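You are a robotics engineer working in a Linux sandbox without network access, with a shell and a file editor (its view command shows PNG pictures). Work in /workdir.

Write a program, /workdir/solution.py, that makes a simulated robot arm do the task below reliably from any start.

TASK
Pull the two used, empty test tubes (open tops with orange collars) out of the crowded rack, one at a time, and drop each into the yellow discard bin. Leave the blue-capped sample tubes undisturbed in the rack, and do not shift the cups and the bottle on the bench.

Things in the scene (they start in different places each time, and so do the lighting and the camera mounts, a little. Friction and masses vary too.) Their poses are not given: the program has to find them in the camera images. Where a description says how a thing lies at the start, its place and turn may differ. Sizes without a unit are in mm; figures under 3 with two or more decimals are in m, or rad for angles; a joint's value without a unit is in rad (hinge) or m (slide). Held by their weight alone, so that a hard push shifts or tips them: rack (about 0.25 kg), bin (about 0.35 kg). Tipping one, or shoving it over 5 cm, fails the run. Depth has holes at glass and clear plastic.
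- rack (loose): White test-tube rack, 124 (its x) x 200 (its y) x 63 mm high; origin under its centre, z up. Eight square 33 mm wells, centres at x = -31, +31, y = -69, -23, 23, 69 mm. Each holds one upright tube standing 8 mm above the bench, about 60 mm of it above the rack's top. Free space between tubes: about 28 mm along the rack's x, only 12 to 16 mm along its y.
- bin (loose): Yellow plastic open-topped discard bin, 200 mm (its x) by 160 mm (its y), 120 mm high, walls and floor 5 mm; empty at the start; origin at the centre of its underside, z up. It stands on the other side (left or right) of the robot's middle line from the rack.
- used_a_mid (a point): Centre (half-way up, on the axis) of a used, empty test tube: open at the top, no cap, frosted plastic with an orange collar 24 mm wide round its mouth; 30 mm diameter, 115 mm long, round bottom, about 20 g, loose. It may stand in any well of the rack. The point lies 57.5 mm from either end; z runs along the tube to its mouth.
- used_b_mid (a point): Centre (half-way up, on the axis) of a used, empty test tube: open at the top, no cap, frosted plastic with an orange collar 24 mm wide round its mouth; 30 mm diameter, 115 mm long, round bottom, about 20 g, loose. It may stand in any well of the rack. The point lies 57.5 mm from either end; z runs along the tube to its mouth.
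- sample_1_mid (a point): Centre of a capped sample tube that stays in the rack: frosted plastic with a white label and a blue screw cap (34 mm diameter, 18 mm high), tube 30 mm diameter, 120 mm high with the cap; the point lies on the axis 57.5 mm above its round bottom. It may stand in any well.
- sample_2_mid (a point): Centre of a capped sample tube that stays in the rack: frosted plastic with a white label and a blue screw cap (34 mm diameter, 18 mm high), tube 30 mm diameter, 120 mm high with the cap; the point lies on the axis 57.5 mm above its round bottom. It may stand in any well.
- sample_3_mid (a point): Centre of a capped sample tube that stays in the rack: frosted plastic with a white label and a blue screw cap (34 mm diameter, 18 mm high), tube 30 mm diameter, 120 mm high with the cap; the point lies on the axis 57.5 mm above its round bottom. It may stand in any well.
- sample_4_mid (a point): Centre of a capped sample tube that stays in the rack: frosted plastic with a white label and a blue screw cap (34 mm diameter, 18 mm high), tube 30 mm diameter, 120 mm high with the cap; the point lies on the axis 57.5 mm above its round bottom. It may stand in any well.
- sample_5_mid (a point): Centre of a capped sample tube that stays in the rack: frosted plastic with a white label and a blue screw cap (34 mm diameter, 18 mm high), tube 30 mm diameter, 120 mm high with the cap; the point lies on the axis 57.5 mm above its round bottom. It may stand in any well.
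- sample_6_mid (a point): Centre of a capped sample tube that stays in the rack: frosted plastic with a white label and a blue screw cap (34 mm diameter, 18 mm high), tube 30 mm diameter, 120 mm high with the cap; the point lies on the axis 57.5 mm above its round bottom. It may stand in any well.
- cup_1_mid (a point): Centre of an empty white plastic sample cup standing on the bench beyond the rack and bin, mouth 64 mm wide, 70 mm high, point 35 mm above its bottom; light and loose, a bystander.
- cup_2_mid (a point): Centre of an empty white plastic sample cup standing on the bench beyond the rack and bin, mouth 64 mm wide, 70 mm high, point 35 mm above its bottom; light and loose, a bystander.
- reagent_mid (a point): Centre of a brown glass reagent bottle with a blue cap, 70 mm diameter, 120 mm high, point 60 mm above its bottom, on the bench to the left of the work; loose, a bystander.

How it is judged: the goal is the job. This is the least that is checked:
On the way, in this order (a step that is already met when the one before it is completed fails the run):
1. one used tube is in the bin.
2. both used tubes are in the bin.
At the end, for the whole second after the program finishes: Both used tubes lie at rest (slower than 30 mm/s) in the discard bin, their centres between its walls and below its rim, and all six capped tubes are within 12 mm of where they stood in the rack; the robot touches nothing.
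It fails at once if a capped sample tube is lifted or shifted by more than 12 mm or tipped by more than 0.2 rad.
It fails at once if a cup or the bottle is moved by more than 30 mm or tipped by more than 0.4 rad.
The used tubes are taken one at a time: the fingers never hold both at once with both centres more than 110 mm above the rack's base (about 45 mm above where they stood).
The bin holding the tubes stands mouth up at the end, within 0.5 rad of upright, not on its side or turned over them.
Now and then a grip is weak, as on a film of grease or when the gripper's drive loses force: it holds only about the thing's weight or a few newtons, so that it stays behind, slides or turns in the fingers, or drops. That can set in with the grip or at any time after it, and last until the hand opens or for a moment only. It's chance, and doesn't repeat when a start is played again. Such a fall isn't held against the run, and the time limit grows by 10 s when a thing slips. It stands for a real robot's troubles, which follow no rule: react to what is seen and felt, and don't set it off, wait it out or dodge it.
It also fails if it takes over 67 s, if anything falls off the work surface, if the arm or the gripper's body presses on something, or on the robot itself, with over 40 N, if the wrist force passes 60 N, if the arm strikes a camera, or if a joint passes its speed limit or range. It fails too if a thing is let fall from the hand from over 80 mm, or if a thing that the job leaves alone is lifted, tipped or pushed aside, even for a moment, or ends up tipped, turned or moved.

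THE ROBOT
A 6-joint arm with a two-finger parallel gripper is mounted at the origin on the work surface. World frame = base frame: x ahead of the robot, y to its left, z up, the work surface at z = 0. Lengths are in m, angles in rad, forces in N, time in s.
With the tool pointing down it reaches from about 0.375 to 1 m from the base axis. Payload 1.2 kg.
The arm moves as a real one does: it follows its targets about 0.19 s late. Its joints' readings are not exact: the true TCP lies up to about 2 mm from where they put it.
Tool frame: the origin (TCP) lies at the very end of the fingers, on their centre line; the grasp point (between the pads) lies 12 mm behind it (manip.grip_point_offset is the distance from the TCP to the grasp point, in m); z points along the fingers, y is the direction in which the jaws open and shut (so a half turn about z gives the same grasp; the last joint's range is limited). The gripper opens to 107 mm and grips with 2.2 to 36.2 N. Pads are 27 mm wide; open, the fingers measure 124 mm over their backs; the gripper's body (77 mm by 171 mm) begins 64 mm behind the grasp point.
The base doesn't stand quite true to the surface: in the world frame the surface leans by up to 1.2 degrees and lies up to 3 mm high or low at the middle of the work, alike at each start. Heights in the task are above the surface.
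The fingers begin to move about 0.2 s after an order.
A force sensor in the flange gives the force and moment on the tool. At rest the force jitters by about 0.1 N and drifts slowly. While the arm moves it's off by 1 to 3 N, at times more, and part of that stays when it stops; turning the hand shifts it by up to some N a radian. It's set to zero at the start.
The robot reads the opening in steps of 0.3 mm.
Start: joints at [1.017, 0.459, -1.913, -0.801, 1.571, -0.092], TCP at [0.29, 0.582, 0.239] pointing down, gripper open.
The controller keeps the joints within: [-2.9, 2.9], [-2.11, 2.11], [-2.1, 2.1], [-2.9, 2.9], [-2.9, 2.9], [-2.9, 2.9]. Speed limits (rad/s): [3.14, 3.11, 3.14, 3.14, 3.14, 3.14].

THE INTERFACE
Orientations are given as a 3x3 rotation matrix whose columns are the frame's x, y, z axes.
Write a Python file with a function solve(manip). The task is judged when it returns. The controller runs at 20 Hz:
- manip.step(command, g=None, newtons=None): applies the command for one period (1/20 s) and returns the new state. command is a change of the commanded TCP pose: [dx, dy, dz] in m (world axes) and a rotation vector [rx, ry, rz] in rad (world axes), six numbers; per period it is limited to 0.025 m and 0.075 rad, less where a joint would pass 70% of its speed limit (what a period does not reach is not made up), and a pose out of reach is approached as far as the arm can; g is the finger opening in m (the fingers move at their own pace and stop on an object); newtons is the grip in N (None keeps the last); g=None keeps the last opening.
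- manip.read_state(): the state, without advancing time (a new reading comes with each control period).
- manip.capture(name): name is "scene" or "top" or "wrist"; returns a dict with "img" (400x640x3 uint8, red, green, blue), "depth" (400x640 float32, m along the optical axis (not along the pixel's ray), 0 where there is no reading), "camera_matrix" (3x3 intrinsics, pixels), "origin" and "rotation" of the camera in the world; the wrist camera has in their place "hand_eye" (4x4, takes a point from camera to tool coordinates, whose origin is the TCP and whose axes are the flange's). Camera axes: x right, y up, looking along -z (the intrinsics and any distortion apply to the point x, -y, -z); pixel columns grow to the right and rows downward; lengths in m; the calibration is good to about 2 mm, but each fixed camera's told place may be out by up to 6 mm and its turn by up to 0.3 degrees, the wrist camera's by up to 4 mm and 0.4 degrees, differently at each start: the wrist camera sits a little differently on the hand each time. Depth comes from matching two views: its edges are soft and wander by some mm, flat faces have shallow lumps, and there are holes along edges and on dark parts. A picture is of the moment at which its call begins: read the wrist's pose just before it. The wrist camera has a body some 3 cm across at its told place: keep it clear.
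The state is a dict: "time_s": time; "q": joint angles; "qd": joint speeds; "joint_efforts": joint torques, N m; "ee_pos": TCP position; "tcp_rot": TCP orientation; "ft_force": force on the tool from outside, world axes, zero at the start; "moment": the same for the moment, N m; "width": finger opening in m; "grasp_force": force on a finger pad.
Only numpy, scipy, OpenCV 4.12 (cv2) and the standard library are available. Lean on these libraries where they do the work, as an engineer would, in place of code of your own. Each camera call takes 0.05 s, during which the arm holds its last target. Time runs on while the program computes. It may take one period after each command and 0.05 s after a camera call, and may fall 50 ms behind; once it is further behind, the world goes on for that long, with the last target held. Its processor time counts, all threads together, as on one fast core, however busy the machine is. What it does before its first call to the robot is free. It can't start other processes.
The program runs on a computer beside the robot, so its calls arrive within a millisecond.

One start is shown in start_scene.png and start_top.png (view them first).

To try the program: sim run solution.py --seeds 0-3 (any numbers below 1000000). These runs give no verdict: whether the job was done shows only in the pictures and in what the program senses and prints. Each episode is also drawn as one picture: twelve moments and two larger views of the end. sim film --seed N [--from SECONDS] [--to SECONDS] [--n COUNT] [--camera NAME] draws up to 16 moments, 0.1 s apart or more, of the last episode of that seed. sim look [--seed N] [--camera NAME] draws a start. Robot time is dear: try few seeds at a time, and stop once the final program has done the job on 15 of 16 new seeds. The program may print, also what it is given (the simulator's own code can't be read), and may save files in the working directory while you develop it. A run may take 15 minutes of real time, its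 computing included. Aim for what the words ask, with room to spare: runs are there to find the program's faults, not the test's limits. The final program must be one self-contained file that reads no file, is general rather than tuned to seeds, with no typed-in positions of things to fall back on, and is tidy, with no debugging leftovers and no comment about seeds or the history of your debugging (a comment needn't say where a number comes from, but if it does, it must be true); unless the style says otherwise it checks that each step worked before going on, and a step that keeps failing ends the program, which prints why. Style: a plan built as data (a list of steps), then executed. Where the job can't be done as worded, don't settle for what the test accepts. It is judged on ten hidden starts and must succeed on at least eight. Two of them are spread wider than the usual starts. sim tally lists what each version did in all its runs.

View /workdir/start_scene.png

View /workdir/start_top.png

```bash
cd /workdir; ls -la; sim --help; sim run --help; sim look --help; sim film --help; nproc; python3 -c "import numpy, scipy, cv2; print(numpy.__version__, scipy.__version__, cv2.__version__)"
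```

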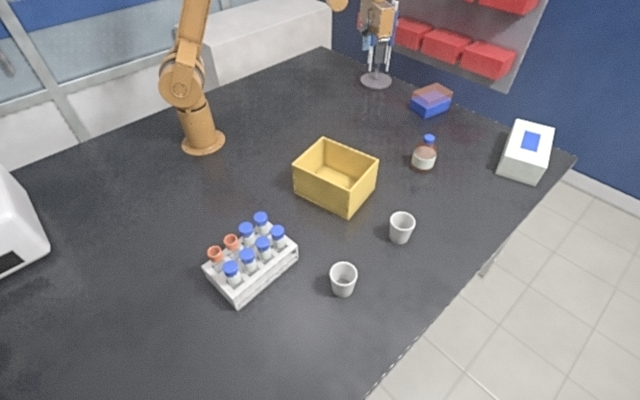

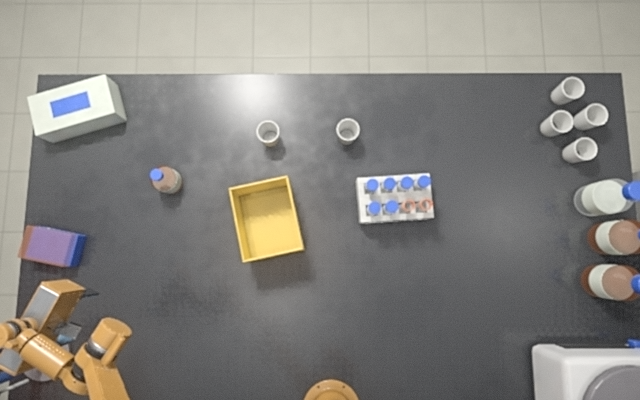

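```text
total 692
drwxr-xr-x  3 agent agent   4096 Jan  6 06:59 .
drwxr-xr-x 23 root  root    4096 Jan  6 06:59 ..
drwxr-xr-x  2 agent agent   4096 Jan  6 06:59 pics
-rw-r--r--  1 agent agent 352766 Jan  1  1970 start_scene.png
-rw-r--r--  1 agent agent 336014 Jan  1  1970 start_top.png
usage: sim [-h] {run,look,film,tally} ...

positional arguments:
  {run,look,film,tally}

options:
  -h, --help            show this help message and exit
usage: sim run [-h] [--seeds SEEDS] [--film] program

positional arguments:
  program

options:
  -h, --help     show this help message and exit
  --seeds SEEDS
  --film
usage: sim look [-h] [--seed SEED] [--camera CAMERA]

options:
  -h, --help       show this help message and exit
  --seed SEED
  --camera CAMERA
usage: sim film [-h] [--seed SEED] [--from START] [--to STOP] [--n N]
                [--camera CAMERA]

options:
  -h, --help       show this help message and exit
  --seed SEED
  --from START
  --to STOP
  --n N
  --camera CAMERA
4
2.3.5 1.16.1 4.12.0
```

```bash
cd /workdir; mkdir -p data; cat > probe.py <<'E'
import numpy as np, pickle, time
def solve(m):
    s=m.read_state(); print(s); print(m.grip_point_offset, [a for a in dir(m) if not a.startswith('_')])
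    d={n:m.capture(n) for n in ("scene","top","wrist")}
    d['s']=s
    for n in ("scene","top","wrist"):
        print(n,{k:v for k,v in d[n].items() if k not in('img','depth')})
    pickle.dump(d,open('data/p%d.pkl'%(time.time()*1000%1e9),'wb'))
E
sim run probe.py --seeds 0-5; ls data pics
```

```text
seed 0: ran (1.45 s)
  peaks (forces smoothed over 0.04 s; joint_speed as a share of its limit): {'wrist_N': 0.02, 'joint_speed': 0.0}
  printed:
    {'time_s': 0.0, 'q': array([ 1.01660226,  0.4585181 , -1.91292723, -0.80003683,  1.57080782,
           -0.09240651]), 'qd': array([ 2.54471292e-04, -4.65448483e-04, -4.05147952e-04, -2.62998650e-03,
           -6.34943915e-04, -8.43699268e-05]), 'joint_efforts': array([-1.97650684e-01, -2.31137665e+01,  8.95938893e+00, -1.97742197e+00,
           -1.46540996e-02,  8.49805234e-03]), 'ee_pos': array([0.28954905, 0.58179289, 0.23839311]), 'tcp_rot': array([[ 4.45549038e-01,  8.95257474e-01, -3.31933867e-04],
           [ 8.95257329e-01, -4.45549157e-01, -5.14499125e-04],
           [-6.08502042e-04, -6.79316370e-05, -9.99999813e-01]]), 'ft_force': array([0., 0., 0.]), 'moment': array([-5.86961751e-05, -8.25873936e-04,  4.99579733e-04]), 'grasp_force': 0.0, 'width': 0.106848}
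    0.0115 ['PlanningError', 'capture', 'grip_point_offset', 'read_state', 'step']
    scene {'camera_matrix': array([[339.20022958,   0.        , 314.34223629],
           [  0.        , 339.20022958, 201.7113811 ],
           [  0.        ,   0.        ,   1.        ]]), 'origin': array([ 1.04098242, -0.3796158 ,  0.7960733 ]), 'rotation': array([[ 0.68741342, -0.55123325,  0.47286858],
           [ 0.72626342,  0.52358685, -0.44541919],
           [-0.00205791,  0.64961428,  0.76026117]])}
    top {'camera_matrix': array([[416.81935889,   0.        , 316.19883761],
           [  0.        , 416.81935889, 199.24885371],
           [  0.        ,   0.        ,   1.        ]]), 'origin': array([0.42395075, 0.0328794 , 1.19957544]), 'rotation': array([[-7.30935372e-03,  9.88063497e-01, -1.53873649e-01],
           [-9.99971778e-01, -7.48954638e-03, -5.91393983e-04],
           [-1.73677864e-03,  1.53864984e-01,  9.88090355e-01]])}
    wrist {'camera_matrix': array([[396.74004177,   0.        , 313.94098072],
           [  0.        , 396.74004177, 191.91632038],
           [  0.        ,   0.        ,   1.        ]]), 'hand_eye': array([[-1.13347113e-04,  9.62963120e-01,  2.69633115e-01,
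             7.42764367e-02],
           [ 9.99999665e-01,  3.27600780e-04, -7.49612648e-04,
            -4.55860502e-03],
           [-8.10181353e-04,  2.69632940e-01, -9.62962835e-01,
            -1.56908715e-01],
           [ 0.00000000e+00,  0.00000000e+00,  0.00000000e+00,
             1.00000000e+00]])}
seed 1: ran (1.45 s)
  peaks (forces smoothed over 0.04 s; joint_speed as a share of its limit): {'wrist_N': 0.02, 'joint_speed': 0.0}
  printed:
    {'time_s': 0.0, 'q': array([ 1.01660518,  0.45852077, -1.9129313 , -0.80003973,  1.57080864,
           -0.0923988 ]), 'qd': array([-0.00025613, -0.00010551, -0.00029625, -0.00235341,  0.0007859 ,
            0.00055989]), 'joint_efforts': array([-1.93001282e-01, -2.31418814e+01,  8.97000048e+00, -1.97423792e+00,
            9.03821801e-03,  1.98878155e-02]), 'ee_pos': array([0.28954645, 0.58179261, 0.23839012]), 'tcp_rot': array([[ 4.45553333e-01,  8.95255335e-01, -3.34652589e-04],
           [ 8.95255189e-01, -4.45553453e-01, -5.17329687e-04],
           [-6.12247779e-04, -6.91015003e-05, -9.99999810e-01]]), 'ft_force': array([0., 0., 0.]), 'moment': array([0.00957235, 0.0063812 , 0.00360697]), 'grasp_force': 0.0, 'width': 0.106848}
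    0.0115 ['PlanningError', 'capture', 'grip_point_offset', 'read_state', 'step']
    scene {'camera_matrix': array([[339.20022958,   0.        , 314.34223629],
           [  0.        , 339.20022958, 201.7113811 ],
           [  0.        ,   0.        ,   1.        ]]), 'origin': array([ 1.04340698, -0.40089141,  0.75759694]), 'rotation': array([[ 0.70667925, -0.51998408,  0.4798135 ],
           [ 0.70752772,  0.5164821 , -0.48233884],
           [ 0.00299343,  0.68034021,  0.73289033]])}
    top {'camera_matrix': array([[416.81935889,   0.        , 316.19883761],
           [  0.        , 416.81935889, 199.24885371],
           [  0.        ,   0.        ,   1.        ]]), 'origin': array([0.40664787, 0.04337587, 1.22083979]), 'rotation': array([[-0.01995291,  0.98652532, -0.16238742],
           [-0.99977185, -0.02092596, -0.00428373],
           [-0.00762412,  0.16226489,  0.98671778]])}
    wrist {'camera_matrix': array([[396.74004177,   0.        , 313.94098072],
           [  0.        , 396.74004177, 191.91632038],
           [  0.        ,   0.        ,   1.        ]]), 'hand_eye': array([[-1.13347113e-04,  9.62963120e-01,  2.69633115e-01,
             7.42767232e-02],
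           [ 9.99999665e-01,  3.27600780e-04, -7.49612648e-04,
            -4.56149892e-03],
           [-8.10181353e-04,  2.69632940e-01, -9.62962835e-01,
            -1.56908269e-01],
           [ 0.00000000e+00,  0.00000000e+00,  0.00000000e+00,
             1.00000000e+00]])}
seed 2: ran (1.45 s)
  peaks (forces smoothed over 0.04 s; joint_speed as a share of its limit): {'wrist_N': 0.02, 'joint_speed': 0.0}
  printed:
    {'time_s': 0.0, 'q': array([ 1.01660911,  0.45852087, -1.91292942, -0.8000371 ,  1.57080547,
           -0.09239646]), 'qd': array([-0.00034821, -0.00056651,  0.00080382, -0.00205628,  0.00042813,
           -0.0006273 ]), 'joint_efforts': array([-1.97573661e-01, -2.31607805e+01,  8.95855105e+00, -1.97784939e+00,
           -1.27086425e-02, -1.55222339e-02]), 'ee_pos': array([0.28954494, 0.58179368, 0.23839044]), 'tcp_rot': array([[ 4.45551912e-01,  8.95256043e-01, -3.32402110e-04],
           [ 8.95255895e-01, -4.45552032e-01, -5.19728316e-04],
           [-6.13392351e-04, -6.60190034e-05, -9.99999810e-01]]), 'ft_force': array([0., 0., 0.]), 'moment': array([-0.00014695,  0.00139065,  0.00104868]), 'grasp_force': 0.0, 'width': 0.106848}
    0.0115 ['PlanningError', 'capture', 'grip_point_offset', 'read_state', 'step']
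    scene {'camera_matrix': array([[339.20022958,   0.        , 314.34223629],
           [  0.        , 339.20022958, 201.7113811 ],
           [  0.        ,   0.        ,   1.        ]]), 'origin': array([ 1.06015336, -0.37340743,  0.78168009]), 'rotation': array([[ 0.68029199, -0.54956218,  0.48495796],
           [ 0.73270923,  0.52656994, -0.43111632],
           [-0.01843905,  0.64861815,  0.76089059]])}
    top {'camera_matrix': array([[416.81935889,   0.        , 316.19883761],
           [  0.        , 416.81935889, 199.24885371],
           [  0.        ,   0.        ,   1.        ]]), 'origin': array([0.41812799, 0.06031217, 1.22610016]), 'rotation': array([[ 0.01466812,  0.98735176, -0.15786495],
           [-0.99961258,  0.01821512,  0.02104512],
           [ 0.02365447,  0.1574951 ,  0.98723643]])}
    wrist {'camera_matrix': array([[396.74004177,   0.        , 313.94098072],
           [  0.        , 396.74004177, 191.91632038],
           [  0.        ,   0.        ,   1.        ]]), 'hand_eye': array([[-1.13347113e-04,  9.62963120e-01,  2.69633115e-01,
             7.42757111e-02],
           [ 9.99999665e-01,  3.27600780e-04, -7.49612648e-04,
            -4.56285280e-03],
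           [-8.10181353e-04,  2.69632940e-01, -9.62962835e-01,
            -1.56908741e-01],
           [ 0.00000000e+00,  0.00000000e+00,  0.00000000e+00,
             1.00000000e+00]])}
seed 3: ran (1.45 s)
  peaks (forces smoothed over 0.04 s; joint_speed as a share of its limit): {'wrist_N': 0.02, 'joint_speed': 0.0}
  printed:
    {'time_s': 0.0, 'q': array([ 1.01660628,  0.45852035, -1.91293233, -0.80003743,  1.57081257,
           -0.09240034]), 'qd': array([-0.00046981,  0.00013325,  0.00041508, -0.0019093 , -0.00016514,
           -0.0004539 ]), 'joint_efforts': array([-2.15518461e-01, -2.31925330e+01,  8.95372084e+00, -1.95379550e+00,
           -2.59120480e-03, -3.15273333e-03]), 'ee_pos': array([0.28954456, 0.58179253, 0.23838961]), 'tcp_rot': array([[ 4.45550974e-01,  8.95256508e-01, -3.39522875e-04],
           [ 8.95256361e-01, -4.45551097e-01, -5.17740478e-04],
           [-6.14785322e-04, -7.32802395e-05, -9.99999808e-01]]), 'ft_force': array([0., 0., 0.]), 'moment': array([-0.00753578,  0.00118031,  0.00574471]), 'grasp_force': 0.0, 'width': 0.106848}
    0.0115 ['PlanningError', 'capture', 'grip_point_offset', 'read_state', 'step']
    scene {'camera_matrix': array([[339.20022958,   0.        , 314.34223629],
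           [  0.        , 339.20022958, 201.7113811 ],
           [  0.        ,   0.        ,   1.        ]]), 'origin': array([ 1.0593892 , -0.38885266,  0.78290685]), 'rotation': array([[ 0.68384797, -0.54897494,  0.48060219],
           [ 0.729581  ,  0.52169677, -0.44220363],
           [-0.0079699 ,  0.65303828,  0.75728296]])}
    top {'camera_matrix': array([[416.81935889,   0.        , 316.19883761],
           [  0.        , 416.81935889, 199.24885371],
           [  0.        ,   0.        ,   1.        ]]), 'origin': array([0.43116556, 0.04351098, 1.22682497]), 'rotation': array([[ 0.02313013,  0.99153622, -0.12775337],
           [-0.99967374,  0.02155414, -0.01370509],
           [-0.01083548,  0.12802869,  0.99171127]])}
    wrist {'camera_matrix': array([[396.74004177,   0.        , 313.94098072],
           [  0.        , 396.74004177, 191.91632038],
           [  0.        ,   0.        ,   1.        ]]), 'hand_eye': array([[-1.13347113e-04,  9.62963120e-01,  2.69633115e-01,
             7.42769496e-02],
           [ 9.99999665e-01,  3.27600780e-04, -7.49612648e-04,
            -4.55968529e-03],
           [-8.10181353e-04,  2.69632940e-01, -9.62962835e-01,
            -1.56908308e-01],
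           [ 0.00000000e+00,  0.00000000e+00,  0.00000000e+00,
             1.00000000e+00]])}
seed 4: ran (1.45 s)
  peaks (forces smoothed over 0.04 s; joint_speed as a share of its limit): {'wrist_N': 0.02, 'joint_speed': 0.0}
  printed:
    {'time_s': 0.0, 'q': array([ 1.01660587,  0.45852089, -1.91293024, -0.80003509,  1.57080925,
           -0.09240053]), 'qd': array([-1.95456553e-04, -6.08242060e-05,  1.24257012e-04, -2.65226851e-03,
           -3.60071365e-04,  9.12684795e-05]), 'joint_efforts': array([-2.01312768e-01, -2.31774159e+01,  8.95362481e+00, -1.96934699e+00,
           -3.18829527e-02, -1.18106768e-02]), 'ee_pos': array([0.28954568, 0.58179246, 0.23838977]), 'tcp_rot': array([[ 4.45551162e-01,  8.95256415e-01, -3.37121658e-04],
           [ 8.95256266e-01, -4.45551284e-01, -5.20163818e-04],
           [-6.15884982e-04, -7.00506830e-05, -9.99999808e-01]]), 'ft_force': array([0., 0., 0.]), 'moment': array([ 0.00133679, -0.00250024,  0.01169989]), 'grasp_force': 0.0, 'width': 0.106848}
    0.0115 ['PlanningError', 'capture', 'grip_point_offset', 'read_state', 'step']
    scene {'camera_matrix': array([[339.20022958,   0.        , 314.34223629],
           [  0.        , 339.20022958, 201.7113811 ],
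           [  0.        ,   0.        ,   1.        ]]), 'origin': array([ 1.05695763, -0.36376868,  0.78266071]), 'rotation': array([[ 0.67408839, -0.54093748,  0.50298259],
           [ 0.73855367,  0.5046279 , -0.44708966],
           [-0.01197149,  0.67285758,  0.73967517]])}
    top {'camera_matrix': array([[416.81935889,   0.        , 316.19883761],
           [  0.        , 416.81935889, 199.24885371],
           [  0.        ,   0.        ,   1.        ]]), 'origin': array([0.40773619, 0.03026088, 1.22417123]), 'rotation': array([[ 0.0116978 ,  0.98638608, -0.16402945],
           [-0.99978061,  0.0086872 , -0.01905938],
           [-0.01737495,  0.16421642,  0.9862713 ]])}
    wrist {'camera_matrix': array([[396.74004177,   0.        , 313.94098072],
           [  0.        , 396.74004177, 191.91632038],
           [  0.        ,   0.        ,   1.        ]]), 'hand_eye': array([[-1.13347113e-04,  9.62963120e-01,  2.69633115e-01,
             7.42768040e-02],
           [ 9.99999665e-01,  3.27600780e-04, -7.49612648e-04,
            -4.56237267e-03],
           [-8.10181353e-04,  2.69632940e-01, -9.62962835e-01,
            -1.56908140e-01],
           [ 0.00000000e+00,  0.00000000e+00,  0.00000000e+00,
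             1.00000000e+00]])}
seed 5: ran (1.45 s)
  peaks (forces smoothed over 0.04 s; joint_speed as a share of its limit): {'wrist_N': 0.02, 'joint_speed': 0.0}
  printed:
    {'time_s': 0.0, 'q': array([ 1.0166065 ,  0.4585178 , -1.912931  , -0.80004188,  1.57080981,
           -0.0924042 ]), 'qd': array([ 8.58795880e-05,  5.43590897e-04, -2.56994297e-05, -2.98170515e-03,
            2.08290305e-04, -9.59793215e-05]), 'joint_efforts': array([-1.99192015e-01, -2.32167114e+01,  8.93214992e+00, -1.95946498e+00,
           -3.76374135e-02,  9.90371203e-03]), 'ee_pos': array([0.28954583, 0.58179371, 0.2383925 ]), 'tcp_rot': array([[ 4.45547320e-01,  8.95258328e-01, -3.32792253e-04],
           [ 8.95258185e-01, -4.45547439e-01, -5.12116133e-04],
           [-6.06750969e-04, -6.97630171e-05, -9.99999813e-01]]), 'ft_force': array([0., 0., 0.]), 'moment': array([-0.01125987, -0.00396022, -0.00096062]), 'grasp_force': 0.0, 'width': 0.106848}
    0.0115 ['PlanningError', 'capture', 'grip_point_offset', 'read_state', 'step']
    scene {'camera_matrix': array([[339.20022958,   0.        , 314.34223629],
           [  0.        , 339.20022958, 201.7113811 ],
           [  0.        ,   0.        ,   1.        ]]), 'origin': array([ 1.04717798, -0.39176967,  0.78184306]), 'rotation': array([[ 0.69415451, -0.54533861,  0.46984606],
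           [ 0.7197772 ,  0.51825131, -0.46188349],
           [ 0.00838456,  0.65880299,  0.75226878]])}
    top {'camera_matrix': array([[416.81935889,   0.        , 316.19883761],
           [  0.        , 416.81935889, 199.24885371],
           [  0.        ,   0.        ,   1.        ]]), 'origin': array([0.4165151 , 0.05525119, 1.21184901]), 'rotation': array([[-0.01593502,  0.98861627, -0.14961265],
           [-0.99978553, -0.01377473,  0.01546446],
           [ 0.01322755,  0.14982698,  0.98862374]])}
    wrist {'camera_matrix': array([[396.74004177,   0.        , 313.94098072],
           [  0.        , 396.74004177, 191.91632038],
           [  0.        ,   0.        ,   1.        ]]), 'hand_eye': array([[-1.13347113e-04,  9.62963120e-01,  2.69633115e-01,
             7.42756772e-02],
           [ 9.99999665e-01,  3.27600780e-04, -7.49612648e-04,
            -4.56089447e-03],
           [-8.10181353e-04,  2.69632940e-01, -9.62962835e-01,
            -1.56908944e-01],
           [ 0.00000000e+00,  0.00000000e+00,  0.00000000e+00,
             1.00000000e+00]])}
6 run
data:
p218800425.pkl
p218800525.pkl
p218800569.pkl
p218800682.pkl
p218803522.pkl
p218803734.pkl

pics:
```

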